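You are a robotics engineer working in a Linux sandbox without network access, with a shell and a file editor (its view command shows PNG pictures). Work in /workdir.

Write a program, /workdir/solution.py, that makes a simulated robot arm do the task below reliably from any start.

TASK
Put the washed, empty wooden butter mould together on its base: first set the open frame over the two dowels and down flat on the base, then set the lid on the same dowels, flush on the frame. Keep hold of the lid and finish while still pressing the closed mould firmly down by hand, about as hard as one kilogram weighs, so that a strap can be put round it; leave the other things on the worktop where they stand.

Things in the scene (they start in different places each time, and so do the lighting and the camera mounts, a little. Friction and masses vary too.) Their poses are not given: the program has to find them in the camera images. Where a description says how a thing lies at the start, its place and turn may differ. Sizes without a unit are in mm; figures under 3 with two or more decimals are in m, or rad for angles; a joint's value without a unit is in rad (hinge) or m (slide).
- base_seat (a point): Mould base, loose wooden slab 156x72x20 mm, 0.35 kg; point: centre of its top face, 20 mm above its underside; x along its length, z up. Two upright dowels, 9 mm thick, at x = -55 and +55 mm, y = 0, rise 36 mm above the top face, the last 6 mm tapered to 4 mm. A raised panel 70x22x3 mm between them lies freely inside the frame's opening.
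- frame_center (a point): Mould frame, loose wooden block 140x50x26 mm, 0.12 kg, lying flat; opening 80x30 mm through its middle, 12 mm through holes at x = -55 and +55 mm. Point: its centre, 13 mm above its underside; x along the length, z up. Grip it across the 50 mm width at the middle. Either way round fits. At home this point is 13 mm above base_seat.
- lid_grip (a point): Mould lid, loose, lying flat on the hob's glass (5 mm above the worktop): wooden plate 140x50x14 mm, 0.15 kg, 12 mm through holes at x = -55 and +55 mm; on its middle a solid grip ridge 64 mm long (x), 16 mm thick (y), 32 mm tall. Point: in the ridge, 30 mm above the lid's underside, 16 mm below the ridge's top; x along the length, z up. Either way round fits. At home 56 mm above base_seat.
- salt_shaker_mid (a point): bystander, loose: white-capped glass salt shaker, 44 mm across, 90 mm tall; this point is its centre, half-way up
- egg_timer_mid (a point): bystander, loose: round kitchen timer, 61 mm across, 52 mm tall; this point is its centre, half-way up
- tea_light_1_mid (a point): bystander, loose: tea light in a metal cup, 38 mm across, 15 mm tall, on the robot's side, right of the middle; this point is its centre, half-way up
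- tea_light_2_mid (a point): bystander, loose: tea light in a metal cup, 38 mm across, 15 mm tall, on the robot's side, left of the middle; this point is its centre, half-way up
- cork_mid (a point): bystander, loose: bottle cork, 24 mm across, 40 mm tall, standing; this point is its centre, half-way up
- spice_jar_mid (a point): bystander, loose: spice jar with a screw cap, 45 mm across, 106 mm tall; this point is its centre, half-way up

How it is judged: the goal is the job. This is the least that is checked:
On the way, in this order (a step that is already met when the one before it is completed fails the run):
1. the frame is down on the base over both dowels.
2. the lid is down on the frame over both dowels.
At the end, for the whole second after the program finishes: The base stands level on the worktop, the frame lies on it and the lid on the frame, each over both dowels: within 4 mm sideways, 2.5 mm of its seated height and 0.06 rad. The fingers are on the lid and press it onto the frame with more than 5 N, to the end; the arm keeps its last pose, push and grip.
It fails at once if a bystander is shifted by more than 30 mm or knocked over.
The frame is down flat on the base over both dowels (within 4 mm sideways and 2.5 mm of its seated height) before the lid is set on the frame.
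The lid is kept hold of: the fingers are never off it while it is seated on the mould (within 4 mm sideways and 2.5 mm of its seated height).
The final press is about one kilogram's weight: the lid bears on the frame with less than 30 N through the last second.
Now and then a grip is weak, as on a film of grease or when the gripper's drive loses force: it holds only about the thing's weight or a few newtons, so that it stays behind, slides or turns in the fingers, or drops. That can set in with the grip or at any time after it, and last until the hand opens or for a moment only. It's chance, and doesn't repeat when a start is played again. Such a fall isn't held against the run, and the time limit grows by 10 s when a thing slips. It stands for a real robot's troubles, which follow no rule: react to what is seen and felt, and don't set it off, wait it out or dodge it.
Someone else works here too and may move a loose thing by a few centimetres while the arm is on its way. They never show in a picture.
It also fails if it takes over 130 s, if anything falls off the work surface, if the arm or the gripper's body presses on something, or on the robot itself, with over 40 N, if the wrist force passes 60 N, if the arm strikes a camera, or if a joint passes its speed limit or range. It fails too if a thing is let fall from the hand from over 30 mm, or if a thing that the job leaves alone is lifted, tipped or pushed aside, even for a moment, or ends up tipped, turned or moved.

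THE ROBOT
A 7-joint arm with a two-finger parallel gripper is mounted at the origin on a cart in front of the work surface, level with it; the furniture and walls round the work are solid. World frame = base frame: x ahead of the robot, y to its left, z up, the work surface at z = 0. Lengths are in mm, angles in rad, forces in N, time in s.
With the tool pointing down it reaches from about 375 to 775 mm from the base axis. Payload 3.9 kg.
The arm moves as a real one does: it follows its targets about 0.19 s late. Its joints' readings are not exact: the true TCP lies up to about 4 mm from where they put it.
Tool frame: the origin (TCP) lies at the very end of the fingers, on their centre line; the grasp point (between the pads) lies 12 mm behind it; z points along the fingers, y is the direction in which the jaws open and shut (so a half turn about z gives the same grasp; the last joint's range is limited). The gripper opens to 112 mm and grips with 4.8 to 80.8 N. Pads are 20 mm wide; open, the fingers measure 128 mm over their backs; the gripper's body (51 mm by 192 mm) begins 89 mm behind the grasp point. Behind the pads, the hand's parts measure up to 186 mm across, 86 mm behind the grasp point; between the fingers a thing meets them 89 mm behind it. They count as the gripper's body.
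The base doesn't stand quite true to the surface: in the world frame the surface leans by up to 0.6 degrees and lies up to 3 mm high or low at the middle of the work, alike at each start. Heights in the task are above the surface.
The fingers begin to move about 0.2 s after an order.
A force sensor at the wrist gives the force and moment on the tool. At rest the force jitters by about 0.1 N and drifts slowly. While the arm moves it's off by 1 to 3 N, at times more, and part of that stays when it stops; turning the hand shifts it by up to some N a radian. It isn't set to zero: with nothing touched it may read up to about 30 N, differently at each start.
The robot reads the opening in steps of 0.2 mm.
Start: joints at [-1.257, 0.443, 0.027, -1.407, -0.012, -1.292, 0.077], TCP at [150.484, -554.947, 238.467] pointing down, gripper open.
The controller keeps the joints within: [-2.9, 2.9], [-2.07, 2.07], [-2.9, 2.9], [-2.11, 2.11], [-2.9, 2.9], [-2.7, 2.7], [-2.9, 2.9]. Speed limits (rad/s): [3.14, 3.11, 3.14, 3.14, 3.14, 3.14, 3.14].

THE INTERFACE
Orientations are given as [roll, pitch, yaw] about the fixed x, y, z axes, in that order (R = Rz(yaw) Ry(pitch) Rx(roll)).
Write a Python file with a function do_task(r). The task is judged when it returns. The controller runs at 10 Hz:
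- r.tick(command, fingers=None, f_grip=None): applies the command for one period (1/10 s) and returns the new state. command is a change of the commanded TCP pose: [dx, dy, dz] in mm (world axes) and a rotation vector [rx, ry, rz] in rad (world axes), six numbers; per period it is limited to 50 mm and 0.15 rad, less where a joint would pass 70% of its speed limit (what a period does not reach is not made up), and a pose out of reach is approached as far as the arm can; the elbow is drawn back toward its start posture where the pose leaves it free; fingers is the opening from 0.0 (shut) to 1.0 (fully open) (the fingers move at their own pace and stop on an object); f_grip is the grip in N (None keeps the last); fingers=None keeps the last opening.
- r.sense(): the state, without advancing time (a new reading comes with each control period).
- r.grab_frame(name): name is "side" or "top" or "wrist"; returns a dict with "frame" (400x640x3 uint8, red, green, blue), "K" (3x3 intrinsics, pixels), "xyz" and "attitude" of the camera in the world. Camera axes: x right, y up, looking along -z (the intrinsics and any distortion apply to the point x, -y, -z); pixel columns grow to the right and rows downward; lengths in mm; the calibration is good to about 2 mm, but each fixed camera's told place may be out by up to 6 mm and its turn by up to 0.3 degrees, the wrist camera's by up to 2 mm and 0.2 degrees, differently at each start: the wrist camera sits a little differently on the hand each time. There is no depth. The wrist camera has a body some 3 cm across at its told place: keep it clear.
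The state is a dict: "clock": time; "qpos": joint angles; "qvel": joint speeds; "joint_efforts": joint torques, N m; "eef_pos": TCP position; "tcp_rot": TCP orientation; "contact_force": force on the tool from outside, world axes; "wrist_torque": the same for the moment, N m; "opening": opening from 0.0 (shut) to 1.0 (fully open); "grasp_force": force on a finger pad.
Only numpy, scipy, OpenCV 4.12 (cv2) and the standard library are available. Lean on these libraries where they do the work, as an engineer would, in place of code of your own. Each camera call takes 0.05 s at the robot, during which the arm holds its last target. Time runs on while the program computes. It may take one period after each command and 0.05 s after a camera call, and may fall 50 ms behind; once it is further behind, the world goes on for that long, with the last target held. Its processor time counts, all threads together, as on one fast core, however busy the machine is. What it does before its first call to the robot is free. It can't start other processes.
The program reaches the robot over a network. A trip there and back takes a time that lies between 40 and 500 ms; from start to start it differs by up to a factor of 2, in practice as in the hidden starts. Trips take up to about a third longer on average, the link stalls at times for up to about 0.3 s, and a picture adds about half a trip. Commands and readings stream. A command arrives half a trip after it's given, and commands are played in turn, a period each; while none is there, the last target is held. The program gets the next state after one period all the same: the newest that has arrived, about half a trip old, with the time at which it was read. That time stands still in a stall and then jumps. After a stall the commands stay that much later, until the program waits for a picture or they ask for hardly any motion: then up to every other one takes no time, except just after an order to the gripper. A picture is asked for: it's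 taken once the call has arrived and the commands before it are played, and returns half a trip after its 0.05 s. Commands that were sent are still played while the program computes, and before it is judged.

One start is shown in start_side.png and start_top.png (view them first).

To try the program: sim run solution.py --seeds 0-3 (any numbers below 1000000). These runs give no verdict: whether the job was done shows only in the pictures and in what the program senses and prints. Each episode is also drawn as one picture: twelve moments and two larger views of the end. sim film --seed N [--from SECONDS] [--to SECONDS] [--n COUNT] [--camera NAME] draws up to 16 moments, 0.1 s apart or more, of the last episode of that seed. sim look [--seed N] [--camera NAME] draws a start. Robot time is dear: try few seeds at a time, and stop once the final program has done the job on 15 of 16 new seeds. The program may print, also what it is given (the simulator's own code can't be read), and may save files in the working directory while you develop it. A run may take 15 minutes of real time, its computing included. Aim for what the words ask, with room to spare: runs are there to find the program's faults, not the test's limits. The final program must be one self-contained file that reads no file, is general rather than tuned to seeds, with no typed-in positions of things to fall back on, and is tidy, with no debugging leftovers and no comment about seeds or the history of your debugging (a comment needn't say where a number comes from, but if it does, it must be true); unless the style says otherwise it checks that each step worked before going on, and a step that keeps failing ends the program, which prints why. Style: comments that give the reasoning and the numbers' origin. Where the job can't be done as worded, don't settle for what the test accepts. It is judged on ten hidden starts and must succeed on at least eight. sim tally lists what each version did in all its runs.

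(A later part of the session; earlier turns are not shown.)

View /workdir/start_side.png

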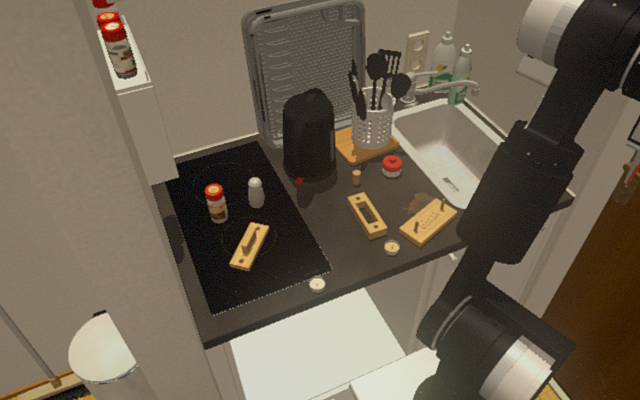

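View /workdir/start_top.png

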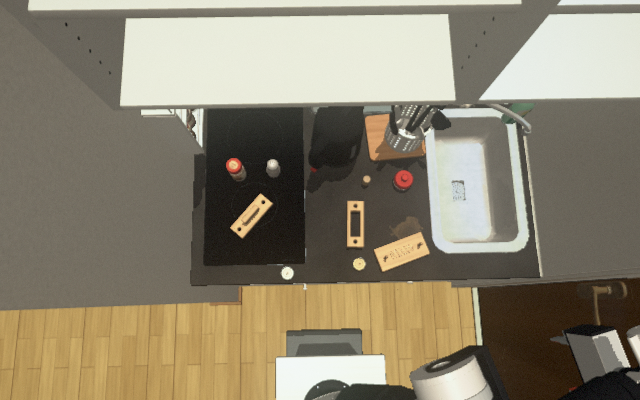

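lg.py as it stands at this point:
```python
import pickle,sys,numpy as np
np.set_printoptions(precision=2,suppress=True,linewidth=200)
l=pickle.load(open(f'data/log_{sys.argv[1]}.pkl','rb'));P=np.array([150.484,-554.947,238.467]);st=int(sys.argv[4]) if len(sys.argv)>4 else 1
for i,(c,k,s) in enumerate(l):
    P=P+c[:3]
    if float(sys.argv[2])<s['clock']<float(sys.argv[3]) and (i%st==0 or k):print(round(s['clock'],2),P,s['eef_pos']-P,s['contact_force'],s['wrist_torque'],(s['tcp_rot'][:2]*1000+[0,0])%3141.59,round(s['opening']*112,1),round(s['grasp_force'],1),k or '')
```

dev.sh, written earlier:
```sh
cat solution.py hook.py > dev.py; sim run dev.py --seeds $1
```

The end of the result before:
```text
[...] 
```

```bash
cd /workdir && awk 'length>100{print FILENAME":"FNR}' solution.py; sim run solution.py --seeds 110-115
```

```text
seed 110: ran (84.38 s, 0.26 s of it while the program computed)
  peaks (forces smoothed over 0.04 s; joint_speed as a share of its limit): {'wrist_N': 10.83, 'joint_speed': 0.33}
  printed:
      28.8 s  the frame is in place
      82.7 s  the lid bears 12.4 N, +0.0 mm off its expected height
      82.7 s  the lid is in place
seed 111: ran (74.71 s, 0.08 s of it while the program computed)
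  peaks (forces smoothed over 0.04 s; joint_speed as a share of its limit): {'wrist_N': 13.78, 'joint_speed': 0.25}
  printed:
      11.1 s  frame: it has slipped 14 mm in the fingers
      37.8 s  the frame is in place
      73.0 s  the lid bears 11.6 N, -0.2 mm off its expected height
      73.0 s  the lid is in place
seed 112: ran (72.75 s)
  peaks (forces smoothed over 0.04 s; joint_speed as a share of its limit): {'wrist_N': 13.43, 'joint_speed': 0.17}
  printed:
      29.2 s  the frame is in place
      71.0 s  the lid bears 9.4 N, +0.2 mm off its expected height
      71.0 s  the lid is in place
seed 113: ran (78.63 s, 0.38 s of it while the program computed)
  peaks (forces smoothed over 0.04 s; joint_speed as a share of its limit): {'wrist_N': 16.5, 'joint_speed': 0.53}
  printed:
      29.5 s  the frame is in place
      77.0 s  the lid bears 9.8 N, -0.2 mm off its expected height
      77.0 s  the lid is in place
seed 114: ran (69.31 s, 0.06 s of it while the program computed)
  peaks (forces smoothed over 0.04 s; joint_speed as a share of its limit): {'wrist_N': 18.06, 'joint_speed': 0.34}
  printed:
      29.4 s  the frame is in place
      67.6 s  the lid bears 10.0 N, +0.2 mm off its expected height
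      67.6 s  the lid is in place
seed 115: ran (79.47 s)
  peaks (forces smoothed over 0.04 s; joint_speed as a share of its limit): {'wrist_N': 15.97, 'joint_speed': 0.37}
  printed:
      32.5 s  the frame is in place
      77.7 s  the lid bears 14.1 N, +0.2 mm off its expected height
      77.7 s  the lid is in place
seed 110 drawn, picture: /workdir/pics/film_61_110.png
seed 111 drawn, picture: /workdir/pics/film_61_111.png
seed 112 drawn, picture: /workdir/pics/film_61_112.png
seed 113 drawn, picture: /workdir/pics/film_61_113.png
seed 114 drawn, picture: /workdir/pics/film_61_114.png
seed 115 drawn, picture: /workdir/pics/film_61_115.png
6 run
```

```bash
cd /workdir && sim run solution.py --seeds 116-120
```

```text
seed 116: ran (96.77 s, 0.18 s of it while the program computed)
  peaks (forces smoothed over 0.04 s; joint_speed as a share of its limit): {'wrist_N': 12.73, 'joint_speed': 0.53}
  printed:
      31.6 s  the frame is in place
      95.1 s  the lid bears 7.5 N, +0.7 mm off its expected height
      95.1 s  the lid is in place
seed 117: ran (73.92 s, 0.15 s of it while the program computed)
  peaks (forces smoothed over 0.04 s; joint_speed as a share of its limit): {'wrist_N': 12.21, 'joint_speed': 0.33}; upsets: ['mould_frame was moved 29 mm at 4.2 s']
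  printed:
      33.7 s  the frame is in place
      72.1 s  the lid bears 12.7 N, +0.2 mm off its expected height
      72.1 s  the lid is in place
seed 118: ran (73.15 s, 0.08 s of it while the program computed)
  peaks (forces smoothed over 0.04 s; joint_speed as a share of its limit): {'wrist_N': 11.09, 'joint_speed': 0.57}; upsets: ['mould_frame was moved 15 mm at 3.8 s']
  printed:
      29.8 s  the frame is in place
      71.3 s  the lid bears 12.0 N, -0.3 mm off its expected height
      71.3 s  the lid is in place
seed 119: ran (92.7 s, 0.12 s of it while the program computed)
  peaks (forces smoothed over 0.04 s; joint_speed as a share of its limit): {'wrist_N': 11.76, 'joint_speed': 0.2}; upsets: ['mould_frame was moved 27 mm at 3.9 s']
  printed:
      29.4 s  the frame is in place
      90.9 s  the lid bears 8.4 N, +1.2 mm off its expected height
      90.9 s  the lid is in place
seed 120: ran (80.43 s)
  peaks (forces smoothed over 0.04 s; joint_speed as a share of its limit): {'wrist_N': 11.51, 'joint_speed': 0.38}
  printed:
      30.9 s  the frame is in place
      78.6 s  the lid bears 9.1 N, +0.0 mm off its expected height
      78.6 s  the lid is in place
seed 116 drawn, picture: /workdir/pics/film_66_116.png
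seed 117 drawn, picture: /workdir/pics/film_66_117.png
seed 118 drawn, picture: /workdir/pics/film_66_118.png
seed 119 drawn, picture: /workdir/pics/film_66_119.png
seed 120 drawn, picture: /workdir/pics/film_66_120.png
5 run
```

```bash
cd /workdir && bash dev.sh 116,119 | grep -v "^ *\(ly\|kh\|held\)"; cat lj.py
```

```text
seed 116: ran (74.47 s, 0.17 s of it while the program computed)
  peaks (forces smoothed over 0.04 s; joint_speed as a share of its limit): {'wrist_N': 12.64, 'joint_speed': 0.53}
  printed:
    ID 750e
          contact -1.22 t 28.1
      31.6 s  the frame is in place
          contact 0.9 t 67.8
      70.8 s  the lid bears 10.2 N, +0.6 mm off its expected height
      70.8 s  the lid is in place
          after [-0.2 -0.  -0.2 -0.2  0. ]
seed 119: ran (95.28 s, 0.14 s of it while the program computed)
  peaks (forces smoothed over 0.04 s; joint_speed as a share of its limit): {'wrist_N': 12.24, 'joint_speed': 0.2}; upsets: ['mould_frame was moved 27 mm at 4.0 s']
  printed:
    ID 231e
          contact 1.28 t 26.2
      29.9 s  the frame is in place
          contact 3.4 t 61.2
      91.6 s  the lid bears 7.5 N, +1.5 mm off its expected height
      91.6 s  the lid is in place
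          after [0.3 0.2 0.2 0.4 0.1]
seed 116 drawn, picture: /workdir/pics/film_68_116.png
seed 119 drawn, picture: /workdir/pics/film_68_119.png
2 run
import pickle,sys,numpy as np
np.set_printoptions(precision=2,suppress=True,linewidth=220)
l=[s for c,k,s in pickle.load(open(f'data/log_{sys.argv[1]}.pkl','rb')) if float(sys.argv[2])<s['clock']<float(sys.argv[3])]
n=int(sys.argv[4]);print(l[0]['qpos'])
for i in range(0,len(l)-n,n):
    g=l[i:i+n];m=lambda k:np.mean([s[k] for s in g],0)
    print(round(g[0]['clock'],1),'dq',(m('qpos')-l[0]['qpos'])*1e3,'tau',m('joint_efforts'),'F',m('contact_force').round(1))
```

```bash
cd /workdir && python3 lg.py 231e 52 78 3 | cut -c1-140; python3 lj.py 231e 58 92 10; python3 lg.py 750e 66 71 2 | cut -c1-140
```

View /workdir/pics/film_68_119.png

```text
52.07 [ 575.64 -197.64   73.82] [0.28 0.49 3.53] [-3.36  2.62 -2.83] [-0.03 -0.02  0.06] [   0.63 3086.86] 15.9 20.1 
52.37 [ 575.64 -197.64   73.82] [-0.    0.15  1.36] [-3.41  2.5  -2.66] [-0.02 -0.01  0.06] [   0.26 3087.83] 15.9 20.1 
52.67 [ 575.64 -197.64   73.22] [-0.07 -0.01  0.41] [-3.18  2.95 -2.52] [-0.03 -0.01  0.06] [3141.46 3088.68] 15.9 20.1 
52.97 [ 575.64 -197.64   72.32] [-0.23  0.04  0.76] [-3.36  2.62 -2.66] [-0.03 -0.01  0.06] [3141.1  3089.43] 15.9 20.1 
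53.27 [ 575.64 -197.64   71.42] [-0.22  0.05  1.04] [-3.18  2.74 -2.5 ] [-0.02 -0.01  0.06] [3141.11 3089.43] 15.9 20.1 
53.57 [ 575.64 -197.64   70.52] [-0.17  0.02  1.3 ] [-3.43  2.79 -2.69] [-0.02 -0.01  0.06] [3141.28 3089.1 ] 15.9 20.1 
53.87 [ 575.64 -197.64   69.62] [-0.08 -0.02  1.63] [-2.91  2.48 -2.77] [-0.02 -0.01  0.06] [3141.47 3088.6 ] 15.9 20.1 
54.17 [ 575.64 -197.64   68.72] [ 0.05 -0.01  1.97] [-3.28  2.59 -2.85] [-0.03 -0.01  0.06] [   0.12 3088.08] 15.9 20.1 
54.46 [ 575.64 -197.64   67.82] [ 0.19 -0.05  2.41] [-3.2   2.35 -2.79] [-0.03 -0.01  0.06] [   0.39 3087.45] 15.9 20.1 
54.77 [ 575.64 -197.64   66.92] [ 0.36 -0.07  2.84] [-3.26  2.65 -2.84] [-0.03 -0.    0.07] [   0.72 3086.75] 15.9 20.1 
55.07 [ 575.64 -197.64   66.02] [ 0.05 -0.02  2.04] [-3.45  2.58 -2.73] [-0.03 -0.02  0.07] [   0.14 3088.  ] 15.9 20.1 
55.37 [ 575.64 -197.64   65.12] [-0.03 -0.01  1.76] [-3.43  2.91 -2.76] [-0.03 -0.    0.06] [3141.57 3088.39] 15.9 20.1 
55.67 [ 575.64 -197.64   64.22] [0.   0.   1.79] [-3.62  2.82 -2.88] [-0.03 -0.02  0.06] [   0.04 3088.35] 15.9 20.1 
55.9 [ 575.64 -197.64   63.82] [-0.01 -0.02  1.48] [-3.03  2.73 -2.91] [-0.03 -0.02  0.07] [   0.01 3088.37] 15.9 20.1 
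56.27 [ 575.64 -197.64   63.82] [ 0.07 -0.02  0.53] [-3.37  3.19 -1.06] [0.05 0.07 0.06] [   0.05 3088.23] 15.9 20.0 
56.57 [ 575.64 -197.64   63.82] [ 0.1  -0.1   0.31] [-3.49  3.    1.34] [0.15 0.19 0.07] [   0.04 3088.03] 15.9 20.0 
56.87 [ 575.64 -197.64   63.82] [ 0.12 -0.09  0.18] [-3.33  2.57  2.29] [0.14 0.18 0.07] [   0.06 3087.96] 15.9 20.0 
57.17 [ 575.64 -197.64   63.82] [ 0.14 -0.14  0.07] [-2.97  2.12  2.22] [0.06 0.05 0.07] [3141.59 3087.96] 15.9 20.2 
57.47 [ 575.64 -197.64   63.82] [ 0.13 -0.1  -0.01] [-2.83  1.87  2.88] [-0.    0.    0.07] [   0.05 3088.09] 15.9 20.4 
57.77 [ 575.64 -197.64   63.82] [ 0.06  0.02 -0.15] [-2.6   1.94  2.83] [ 0.04 -0.02  0.06] [3141.55 3088.37] 15.9 20.8 
58.07 [ 575.64 -197.64   63.82] [ 0.01 -0.   -0.21] [-2.38  2.08  2.98] [ 0.03 -0.03  0.06] [3141.49 3088.49] 15.9 21.2 
58.37 [ 575.64 -197.64   63.82] [-0.    0.   -0.24] [-2.08  2.11  2.75] [ 0.05 -0.05  0.05] [3141.5  3088.56] 15.9 21.4 
58.67 [ 575.64 -197.64   63.82] [-0.05 -0.02 -0.31] [-2.35  2.28  3.07] [0.06 0.02 0.06] [3141.4 3088.7] 15.9 21.6 
58.97 [ 575.64 -197.64   63.82] [-0.   -0.   -0.34] [-2.88  2.16  3.14] [0.1  0.09 0.05] [3141.43 3088.72] 15.9 21.7 
59.27 [ 575.64 -197.64   63.82] [-0.27  0.11 -0.54] [-2.39  1.92  3.46] [0.04 0.03 0.07] [3141.39 3089.25] 15.9 22.5 
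59.57 [ 575.64 -197.64   63.82] [-0.23  0.12 -0.54] [-3.2   2.08  3.6 ] [0.13 0.14 0.06] [3141.11 3089.22] 15.9 22.5 
59.87 [ 575.64 -197.64   63.82] [-0.23  0.13 -0.56] [-3.35  1.87  3.62] [0.06 0.22 0.09] [3141.02 3089.24] 15.9 22.6 
60.17 [ 575.64 -197.64   63.82] [-0.2   0.16 -0.56] [-3.55  1.66  3.74] [0.03 0.25 0.1 ] [3140.92 3089.19] 15.9 22.6 
60.47 [ 575.64 -197.64   63.82] [-0.2   0.04 -0.6 ] [-3.92  2.9   3.33] [0.32 0.29 0.06] [3141.28 3089.35] 15.9 22.8 
60.77 [ 575.64 -197.64   63.82] [-0.22  0.08 -0.63] [-3.9   2.72  3.39] [0.32 0.29 0.06] [3141.29 3089.42] 15.9 22.8 
61.07 [ 575.64 -197.64   63.82] [-0.21  0.06 -0.62] [-3.87  2.75  3.32] [0.32 0.29 0.07] [3141.31 3089.4 ] 15.9 22.8 
61.37 [ 575.28 -197.61   62.86] [-0.12  0.11  0.63] [-3.02  2.24 -0.07] [ 0.05 -0.04  0.05] [3141.39 3089.26] 15.9 21.6 
61.66 [ 575.3  -197.44   62.87] [0.01 0.11 0.64] [-3.78  2.05 -0.45] [-0.05  0.16  0.1 ] [3141.04 3089.1 ] 15.9 21.6 
61.97 [ 575.18 -197.82   62.84] [ 0.13 -0.01  0.68] [-3.93  2.95 -0.11] [0.17 0.21 0.08] [3141.28 3088.68] 15.9 21.7 
62.27 [ 575.48 -197.94   62.79] [0.03 0.06 0.75] [-4.08  2.98  0.21] [0.19 0.26 0.08] [3141.49 3088.14] 15.9 21.8 
62.57 [ 575.5  -197.98   62.66] [0.03 0.09 0.78] [-3.34  2.68  1.83] [0.14 0.19 0.08] [   0.02 3087.85] 15.9 22.2 
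62.87 [ 575.55 -197.98   62.61] [0.01 0.09 0.81] [-4.24  3.34  1.65] [0.23 0.38 0.09] [   0.06 3087.79] 15.9 22.3 
63.17 [ 575.62 -198.     62.44] [0.02 0.08 0.84] [-4.48  3.07  3.56] [0.27 0.48 0.1 ] [   0.3  3087.21] 15.9 23.1 
63.47 [ 575.64 -198.01   62.36] [0.02 0.1  0.88] [-4.86  3.22  3.43] [0.29 0.54 0.1 ] [   0.37 3087.11] 15.9 23.4 
63.77 [ 575.71 -198.01   62.26] [0.04 0.07 0.9 ] [-5.04  3.29  4.07] [0.34 0.63 0.1 ] [   0.57 3086.6 ] 15.9 24.0 
64.07 [ 575.77 -198.     62.1 ] [0.03 0.06 0.96] [-4.91  3.18  4.05] [0.35 0.66 0.1 ] [   0.73 3086.33] 15.9 24.4 
64.37 [ 575.81 -198.01   62.02] [0.06 0.07 0.95] [-5.1   3.58  3.93] [0.42 0.67 0.1 ] [   0.91 3085.94] 15.9 24.8 
64.67 [ 575.92 -198.07   61.89] [0.02 0.09 0.99] [-5.13  3.39  4.14] [0.39 0.7  0.1 ] [   1.06 3085.5 ] 15.9 25.3 
64.97 [ 575.98 -198.06   61.85] [0.02 0.1  0.97] [-5.16  3.5   4.41] [0.41 0.73 0.09] [   1.22 3085.24] 15.9 25.6 
65.27 [ 576.   -198.08   61.73] [0.07 0.09 0.97] [-5.13  3.38  4.47] [0.39 0.75 0.11] [   1.4 3084.8] 15.9 26.1 
65.57 [ 576.06 -198.11   61.66] [0.02 0.11 0.97] [-5.01  3.44  4.45] [0.41 0.73 0.1 ] [   1.46 3084.62] 15.9 26.3 
65.87 [ 576.13 -198.12   61.58] [0.03 0.11 0.96] [-5.16  3.33  4.46] [0.37 0.76 0.11] [   1.65 3084.21] 15.9 26.7 
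66.17 [ 576.18 -198.12   61.49] [0.02 0.11 0.98] [-5.31  3.26  5.23] [0.38 0.81 0.1 ] [   1.75 3083.96] 15.9 27.0 
66.47 [ 576.19 -198.09   61.4 ] [0.07 0.05 1.01] [-5.2   3.15  5.15] [0.39 0.82 0.11] [   1.9  3083.62] 15.9 27.3 
66.77 [ 576.27 -198.12   61.33] [-0.    0.1   0.97] [-5.23  3.26  5.08] [0.38 0.83 0.11] [   2.01 3083.41] 15.9 27.5 
67.07 [ 576.27 -198.14   61.25] [0.04 0.08 0.97] [-5.24  3.2   4.78] [0.37 0.82 0.12] [   2.13 3083.13] 15.9 27.7 
67.37 [ 576.31 -198.16   62.11] [0.05 0.11 0.05] [-5.53  3.18  5.15] [0.38 0.85 0.1 ] [   2.24 3082.83] 15.9 28.0 
67.67 [ 576.31 -198.16   62.11] [ 0.07  0.08 -0.03] [-5.68  3.02  5.26] [0.37 0.86 0.11] [   2.33 3082.62] 15.9 28.2 
67.97 [ 576.31 -198.16   62.11] [ 0.06  0.07 -0.04] [-5.47  2.98  4.86] [0.38 0.83 0.11] [   2.32 3082.62] 15.9 28.1 
68.27 [ 576.31 -198.16   62.11] [ 0.09  0.1  -0.02] [-5.34  2.96  5.06] [0.38 0.83 0.1 ] [   2.35 3082.59] 15.9 28.1 
68.57 [ 576.31 -198.16   62.11] [ 0.08  0.09 -0.05] [-5.43  2.86  4.85] [0.38 0.83 0.11] [   2.35 3082.62] 15.9 28.2 
68.87 [ 576.37 -198.18   61.78] [0.01 0.15 0.29] [-5.52  2.95  5.13] [0.37 0.83 0.11] [   2.38 3082.63] 15.9 28.2 
69.17 [ 576.4  -198.16   61.75] [-0.04  0.11  0.29] [-5.48  2.91  4.98] [0.38 0.84 0.11] [   2.32 3082.69] 15.9 28.1 
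69.47 [ 576.37 -198.17   61.7 ] [0.03 0.07 0.39] [-5.38  2.99  4.98] [0.38 0.84 0.11] [   2.34 3082.57] 15.9 28.1 
69.77 [ 576.4  -198.16   61.67] [-0.01  0.09  0.41] [-5.4   2.98  4.88] [0.37 0.84 0.1 ] [   2.37 3082.59] 15.9 28.2 
70.07 [ 576.4  -198.16   61.63] [-0.02  0.07  0.45] [-5.4   2.9   4.96] [0.37 0.83 0.11] [   2.34 3082.6 ] 15.9 28.2 
70.37 [ 576.39 -198.15   61.56] [-0.    0.1   0.48] [-5.51  3.05  5.02] [0.37 0.83 0.11] [   2.35 3082.65] 15.9 28.1 
70.67 [ 576.35 -198.17   61.51] [0.04 0.1  0.57] [-5.51  3.03  4.81] [0.38 0.83 0.11] [   2.35 3082.61] 15.9 28.2 
70.97 [ 576.38 -198.14   61.48] [-0.01  0.07  0.58] [-5.47  3.04  4.94] [0.38 0.84 0.12] [   2.34 3082.64] 15.9 28.2 
71.27 [ 576.41 -198.15   61.44] [-0.03  0.07  0.63] [-5.61  2.92  4.99] [0.37 0.84 0.11] [   2.35 3082.64] 15.9 28.1 
71.56 [ 576.4  -198.17   61.42] [-0.01  0.1   0.66] [-5.63  3.05  5.06] [0.38 0.84 0.11] [   2.36 3082.59] 15.9 28.1 
71.87 [ 576.38 -198.17   61.33] [0.01 0.09 0.73] [-5.54  3.16  5.05] [0.38 0.84 0.11] [   2.34 3082.62] 15.9 28.1 
72.17 [ 576.4  -198.14   61.32] [0.01 0.07 0.77] [-5.37  3.13  4.97] [0.38 0.84 0.1 ] [   2.38 3082.53] 15.9 28.1 
72.47 [ 576.55 -198.19   61.27] [0.15 0.09 0.81] [-5.36  3.59  4.9 ] [0.47 0.8  0.09] [   2.73 3081.83] 15.9 28.2 
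72.76 [ 576.69 -198.23   61.24] [-0.02  0.1   0.86] [-5.36  3.66  5.04] [0.47 0.8  0.09] [   2.69 3081.83] 15.9 28.2 
73.07 [ 576.69 -198.2    61.18] [0.01 0.08 0.93] [-5.52  3.56  4.86] [0.47 0.8  0.09] [   2.74 3081.8 ] 15.9 28.2 
73.36 [ 576.96 -198.33   61.14] [0.02 0.14 0.94] [-5.36  3.7   4.88] [0.46 0.82 0.08] [   3.07 3081.04] 15.9 28.3 
73.67 [ 577.01 -198.27   61.11] [-0.    0.06  1.01] [-5.24  3.52  4.77] [0.46 0.83 0.09] [   3.09 3080.96] 15.9 28.3 
73.97 [ 577.02 -198.28   61.13] [0.11 0.04 0.84] [-5.03  3.43  4.69] [0.37 0.82 0.08] [   3.36 3080.29] 15.9 28.4 
74.27 [ 577.1  -198.33   60.95] [0.02 0.1  0.98] [-5.22  3.36  4.77] [0.39 0.85 0.09] [   3.38 3080.31] 15.9 28.4 
74.57 [ 577.1  -198.32   60.95] [0.   0.07 1.  ] [-5.2   3.47  4.85] [0.39 0.85 0.08] [   3.34 3080.32] 15.9 28.4 
74.87 [ 577.17 -198.33   61.71] [0.02 0.05 0.1 ] [-5.44  3.27  4.77] [0.35 0.88 0.09] [   3.6  3079.71] 15.9 28.6 
75.17 [ 577.17 -198.33   61.71] [-0.    0.07  0.08] [-5.48  3.32  4.76] [0.35 0.89 0.1 ] [   3.57 3079.78] 15.9 28.6 
75.47 [ 577.17 -198.33   61.71] [0.01 0.06 0.09] [-5.27  3.31  4.71] [0.34 0.89 0.08] [   3.58 3079.77] 15.9 28.6 
75.77 [ 577.17 -198.33   61.71] [-0.01  0.06  0.09] [-5.4   3.45  4.68] [0.35 0.88 0.09] [   3.58 3079.78] 15.9 28.6 
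76.07 [ 577.17 -198.33   61.71] [-0.01  0.07  0.08] [-5.32  3.42  4.72] [0.35 0.88 0.09] [   3.58 3079.8 ] 15.9 28.6 
76.37 [ 577.17 -198.33   61.71] [0.03 0.07 0.09] [-5.29  3.49  4.84] [0.35 0.88 0.1 ] [   3.59 3079.73] 15.9 28.6 
76.67 [ 577.17 -198.35   61.46] [-0.01  0.08  0.32] [-5.41  3.34  4.88] [0.35 0.89 0.09] [   3.58 3079.8 ] 15.9 28.6 
76.97 [ 577.17 -198.34   61.42] [-0.    0.1   0.35] [-5.28  3.34  4.73] [0.34 0.88 0.09] [   3.57 3079.82] 15.9 28.6 
77.27 [ 577.17 -198.34   61.37] [-0.02  0.1   0.4 ] [-5.27  3.23  4.74] [0.35 0.88 0.09] [   3.56 3079.83] 15.9 28.6 
77.57 [ 577.18 -198.34   61.34] [-0.01  0.05  0.45] [-5.35  3.25  4.72] [0.35 0.89 0.09] [   3.61 3079.78] 15.9 28.6 
77.87 [ 577.18 -198.34   61.3 ] [-0.03  0.08  0.47] [-5.41  3.37  4.67] [0.35 0.89 0.1 ] [   3.6  3079.82] 15.9 28.6 
[-0.25  0.65 -0.01 -1.57 -0.02 -0.87  0.4 ]
58.1 dq [-0.51  0.    0.74 -0.15 -0.56 -0.01  0.38] tau [ -9.46 -28.28   3.87   3.05  -2.37   1.26   0.51] F [-2.4  2.1  3. ]
59.1 dq [-1.3   0.    2.06 -0.77 -1.65 -0.04  1.18] tau [ -9.89 -38.01   3.98   3.71  -2.41   1.16   0.54] F [-3.   1.9  3.5]
60.1 dq [-1.97  0.01  3.04 -0.81 -2.38 -0.11  1.78] tau [ -9.94 -47.35   3.81   3.64  -2.27   1.23   0.54] F [-3.8  2.5  3.5]
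61.1 dq [-2.39 -0.76  3.7  -1.47 -2.99 -0.03  2.3 ] tau [-10.31 -53.58   4.03   4.91  -2.42   1.49   0.52] F [-3.7  2.6  0.5]
62.1 dq [-2.99 -1.01  4.02 -1.94 -3.41  1.41  2.71] tau [ -7.9  -43.33   3.2    4.46  -2.01   1.92   0.33] F [-3.8  3.   1.2]
63.1 dq [-3.   -1.04  4.01 -2.87 -3.41  3.44  2.7 ] tau [ -8.54 -29.48   2.8    4.75  -1.94   2.32   0.44] F [-4.9  3.2  3.7]
64.1 dq [-2.99 -1.03  4.   -3.86 -3.38  5.72  2.69] tau [ -9.32 -21.28   2.92   4.91  -2.01   2.53   0.54] F [-5.   3.4  4.1]
65.1 dq [-2.99 -1.04  4.   -4.92 -3.4   8.01  2.69] tau [ -9.26 -20.31   2.82   4.89  -1.98   2.62   0.55] F [-5.1  3.3  4.6]
66.1 dq [-2.99 -1.05  3.99 -5.86 -3.4  10.03  2.69] tau [ -9.05 -20.25   2.57   4.85  -1.93   2.68   0.51] F [-5.3  3.3  5. ]
67.1 dq [-3.   -1.05  3.98 -6.7  -3.41 11.79  2.68] tau [ -8.83 -21.14   2.31   5.02  -1.84   2.6    0.47] F [-5.5  3.1  5. ]
68.1 dq [-3.   -1.04  4.   -6.88 -3.41 12.17  2.68] tau [ -8.77 -23.95   2.19   5.65  -1.81   2.14   0.45] F [-5.5  3.   4.9]
69.1 dq [-2.99 -1.05  3.98 -6.87 -3.41 12.17  2.69] tau [ -8.65 -23.21   2.1    5.06  -1.79   2.48   0.43] F [-5.5  3.   5. ]
70.1 dq [-3.   -1.05  4.   -6.88 -3.41 12.16  2.7 ] tau [ -8.52 -22.36   1.99   4.56  -1.75   2.8    0.42] F [-5.4  3.   5. ]
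71.1 dq [-3.   -1.04  3.99 -6.87 -3.41 12.17  2.69] tau [ -8.47 -21.67   1.93   4.38  -1.73   2.91   0.42] F [-5.5  3.   5. ]
72.1 dq [-2.99 -1.06  3.99 -6.88 -3.41 12.74  2.69] tau [ -8.41 -21.01   1.86   4.22  -1.73   2.82   0.42] F [-5.4  3.4  5. ]
73.1 dq [-3.   -1.05  4.02 -6.93 -3.39 13.99  2.7 ] tau [ -8.3  -20.38   1.81   4.14  -1.69   2.81   0.41] F [-5.3  3.5  4.9]
74.1 dq [-2.99 -1.04  3.99 -7.62 -3.41 15.61  2.7 ] tau [ -8.16 -19.86   1.64   4.85  -1.65   2.79   0.4 ] F [-5.3  3.4  4.7]
75.1 dq [-3.01 -1.05  3.98 -8.03 -3.41 16.37  2.69] tau [ -7.94 -22.4    1.39   5.08  -1.59   2.61   0.35] F [-5.4  3.3  4.7]
76.1 dq [-3.01 -1.05  3.98 -8.02 -3.41 16.38  2.69] tau [ -7.85 -23.58   1.29   5.18  -1.55   2.5    0.34] F [-5.3  3.3  4.7]
77.1 dq [-3.01 -1.05  4.   -8.02 -3.4  16.39  2.69] tau [ -7.83 -22.36   1.22   4.84  -1.55   2.73   0.33] F [-5.3  3.3  4.7]
78.1 dq [-3.   -1.04  3.99 -8.02 -3.42 16.39  2.7 ] tau [ -7.77 -21.68   1.17   4.66  -1.52   2.85   0.34] F [-5.4  3.4  4.7]
79.1 dq [-3.   -1.05  3.99 -8.02 -3.42 16.4   2.69] tau [ -7.73 -21.02   1.11   4.5   -1.52   2.99   0.31] F [-5.3  3.4  4.8]
80.1 dq [-3.   -1.05  3.99 -8.04 -3.4  16.45  2.69] tau [ -7.67 -20.37   1.08   4.29  -1.51   3.07   0.32] F [-5.9  3.6  4.7]
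81.1 dq [-3.   -1.06  3.99 -8.51 -3.42 17.33  2.69] tau [ -7.59 -19.76   1.     4.82  -1.48   2.93   0.31] F [-5.7  3.3  5. ]
82.1 dq [-3.01 -1.06  3.99 -9.17 -3.43 18.59  2.69] tau [ -7.44 -19.85   0.79   4.95  -1.44   2.86   0.29] F [-5.7  3.1  4.7]
83.1 dq [-3.02 -1.05  3.96 -9.5  -3.43 19.24  2.69] tau [ -7.36 -23.31   0.75   5.97  -1.39   2.19   0.25] F [-5.7  3.   5. ]
84.1 dq [-3.01 -1.05  3.97 -9.51 -3.44 19.24  2.68] tau [ -7.29 -22.88   0.63   5.61  -1.38   2.37   0.25] F [-5.7  3.   5. ]
85.1 dq [-3.   -1.05  3.97 -9.51 -3.44 19.25  2.68] tau [ -7.19 -21.87   0.5    4.95  -1.36   2.77   0.23] F [-5.7  2.9  5. ]
86.1 dq [-3.   -1.05  3.97 -9.51 -3.43 19.24  2.69] tau [ -7.11 -21.2    0.46   4.79  -1.35   2.89   0.23] F [-5.6  2.9  4.9]
87.1 dq [-3.01 -1.05  3.97 -9.51 -3.44 19.25  2.68] tau [ -7.08 -20.52   0.39   4.59  -1.34   3.02   0.24] F [-5.7  2.9  4.9]
88.1 dq [-3.01 -1.06  3.97 -9.52 -3.43 19.29  2.69] tau [ -7.05 -19.89   0.35   4.41  -1.32   3.11   0.23] F [-6.1  3.1  4.9]
89.1 dq [-3.   -1.04  3.97 -9.53 -3.42 19.34  2.68] tau [ -6.99 -19.37   0.3    4.26  -1.32   3.21   0.22] F [-6.5  3.3  4.8]
90.1 dq [-3.01 -1.04  3.97 -9.54 -3.42 19.33  2.68] tau [ -7.01 -21.14   0.33   4.76  -1.31   2.9    0.21] F [-6.4  3.3  4.9]
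66.12 [ 581.12 -179.67   61.83] [-0.12 -0.14  0.01] [-0.12  2.88 -4.91] [-0.05 -0.01 -0.03] [0.08 0.  ] 15.9 20.0 
66.33 [ 581.12 -179.67   61.73] [-0.14 -0.12  0.09] [ 0.2   2.91 -4.97] [-0.03 -0.02 -0.02] [0.1  0.05] 15.9 20.0 
66.53 [ 581.12 -179.67   61.63] [-0.14 -0.15  0.21] [ 0.17  2.93 -4.96] [-0.05 -0.03 -0.02] [0.09 0.05] 15.9 20.0 
66.72 [ 581.12 -179.67   61.53] [-0.12 -0.1   0.31] [ 0.1   2.86 -4.8 ] [-0.04 -0.03 -0.02] [0.13 0.02] 15.9 20.0 
66.92 [ 581.12 -179.67   61.43] [ 0.14 -0.2   0.44] [ 0.31  2.86 -4.92] [-0.05 -0.05 -0.02] [3141.42 3140.85] 15.9 20.0 
67.12 [ 581.12 -179.67   61.33] [ 0.2  -0.24  0.51] [ 0.25  2.97 -4.99] [-0.04 -0.02 -0.01] [3141.32 3140.69] 15.9 20.0 
67.33 [ 581.12 -179.67   61.23] [ 0.22 -0.22  0.62] [ 0.19  3.08 -4.89] [-0.05 -0.03 -0.02] [3141.37 3140.65] 15.9 20.0 
67.53 [ 581.12 -179.67   61.13] [ 0.21 -0.2   0.71] [ 0.26  2.92 -4.97] [-0.04 -0.03 -0.02] [3141.39 3140.67] 15.9 20.0 
67.72 [ 581.12 -179.67   61.03] [ 0.12 -0.21  0.55] [ 0.26  2.84 -5.19] [-0.04 -0.01 -0.01] [3141.49 3141.09] 15.9 20.0 
67.92 [ 581.13 -179.87   60.63] [ 0.1  -0.01  0.53] [-0.46  2.9  -2.12] [-0.06 -0.07 -0.03] [3141.52 3141.15] 15.9 20.3 
68.12 [ 581.21 -179.92   60.47] [0.01 0.03 0.62] [-0.08  3.05 -1.25] [-0.07 -0.11 -0.02] [3141.48 3141.05] 15.9 20.4 
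68.33 [ 581.16 -179.89   60.41] [0.08 0.04 0.68] [-0.42  3.02 -0.88] [-0.09 -0.12 -0.02] [3141.49 3140.97] 15.9 20.4 
68.53 [ 581.2  -179.92   60.36] [-0.    0.05  0.67] [-1.12  3.28  0.84] [-0.04  0.01 -0.02] [3141.44 3140.94] 15.9 20.5 
68.72 [ 581.21 -179.93   60.28] [0.03 0.01 0.71] [-1.23  3.35  2.51] [-0.02  0.1  -0.02] [3141.31 3140.73] 15.9 20.6 
68.92 [ 581.19 -179.94   60.21] [0.07 0.05 0.79] [-1.47  3.57  3.16] [ 0.02  0.14 -0.01] [3141.33 3140.65] 15.9 20.6 
69.12 [ 581.23 -179.94   60.21] [0.03 0.05 0.78] [-1.7   3.83  4.4 ] [ 0.06  0.19 -0.02] [3141.33 3140.61] 15.9 20.6 
69.33 [ 581.23 -179.92   60.88] [0.04 0.03 0.12] [-2.02  4.09  5.33] [ 0.09  0.24 -0.03] [3141.29 3140.57] 15.9 20.6 
69.53 [ 581.23 -179.92   60.88] [0.09 0.02 0.09] [-1.88  3.86  5.38] [ 0.07  0.25 -0.02] [3141.27 3140.44] 15.9 20.6 
69.72 [ 581.23 -179.92   60.88] [0.09 0.   0.11] [-1.8   3.88  5.33] [ 0.05  0.24 -0.02] [3141.25 3140.4 ] 15.9 20.6 
69.92 [ 581.23 -179.92   60.88] [0.08 0.01 0.09] [-1.81  3.92  5.19] [ 0.04  0.23 -0.02] [3141.24 3140.42] 15.9 20.6 
70.12 [ 581.23 -179.92   60.88] [ 0.09 -0.01  0.08] [-1.87  3.78  5.29] [ 0.05  0.23 -0.02] [3141.24 3140.41] 15.9 20.6 
70.33 [ 581.23 -179.92   60.88] [ 0.09 -0.03  0.1 ] [-1.85  3.92  5.35] [ 0.04  0.23 -0.02] [3141.19 3140.39] 15.9 20.6 
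70.53 [ 581.23 -179.92   60.88] [0.05 0.   0.08] [-1.84  3.82  5.32] [ 0.05  0.23 -0.03] [3141.24 3140.49] 15.9 20.6 
70.72 [ 581.23 -179.92   60.88] [0.07 0.02 0.09] [-1.91  3.72  5.25] [ 0.04  0.24 -0.02] [3141.26 3140.43] 15.9 20.6 
70.92 [ 581.23 -179.92   60.88] [0.08 0.03 0.09] [-1.97  3.96  5.39] [ 0.06  0.24 -0.03] [3141.24 3140.43] 15.9 20.6
```

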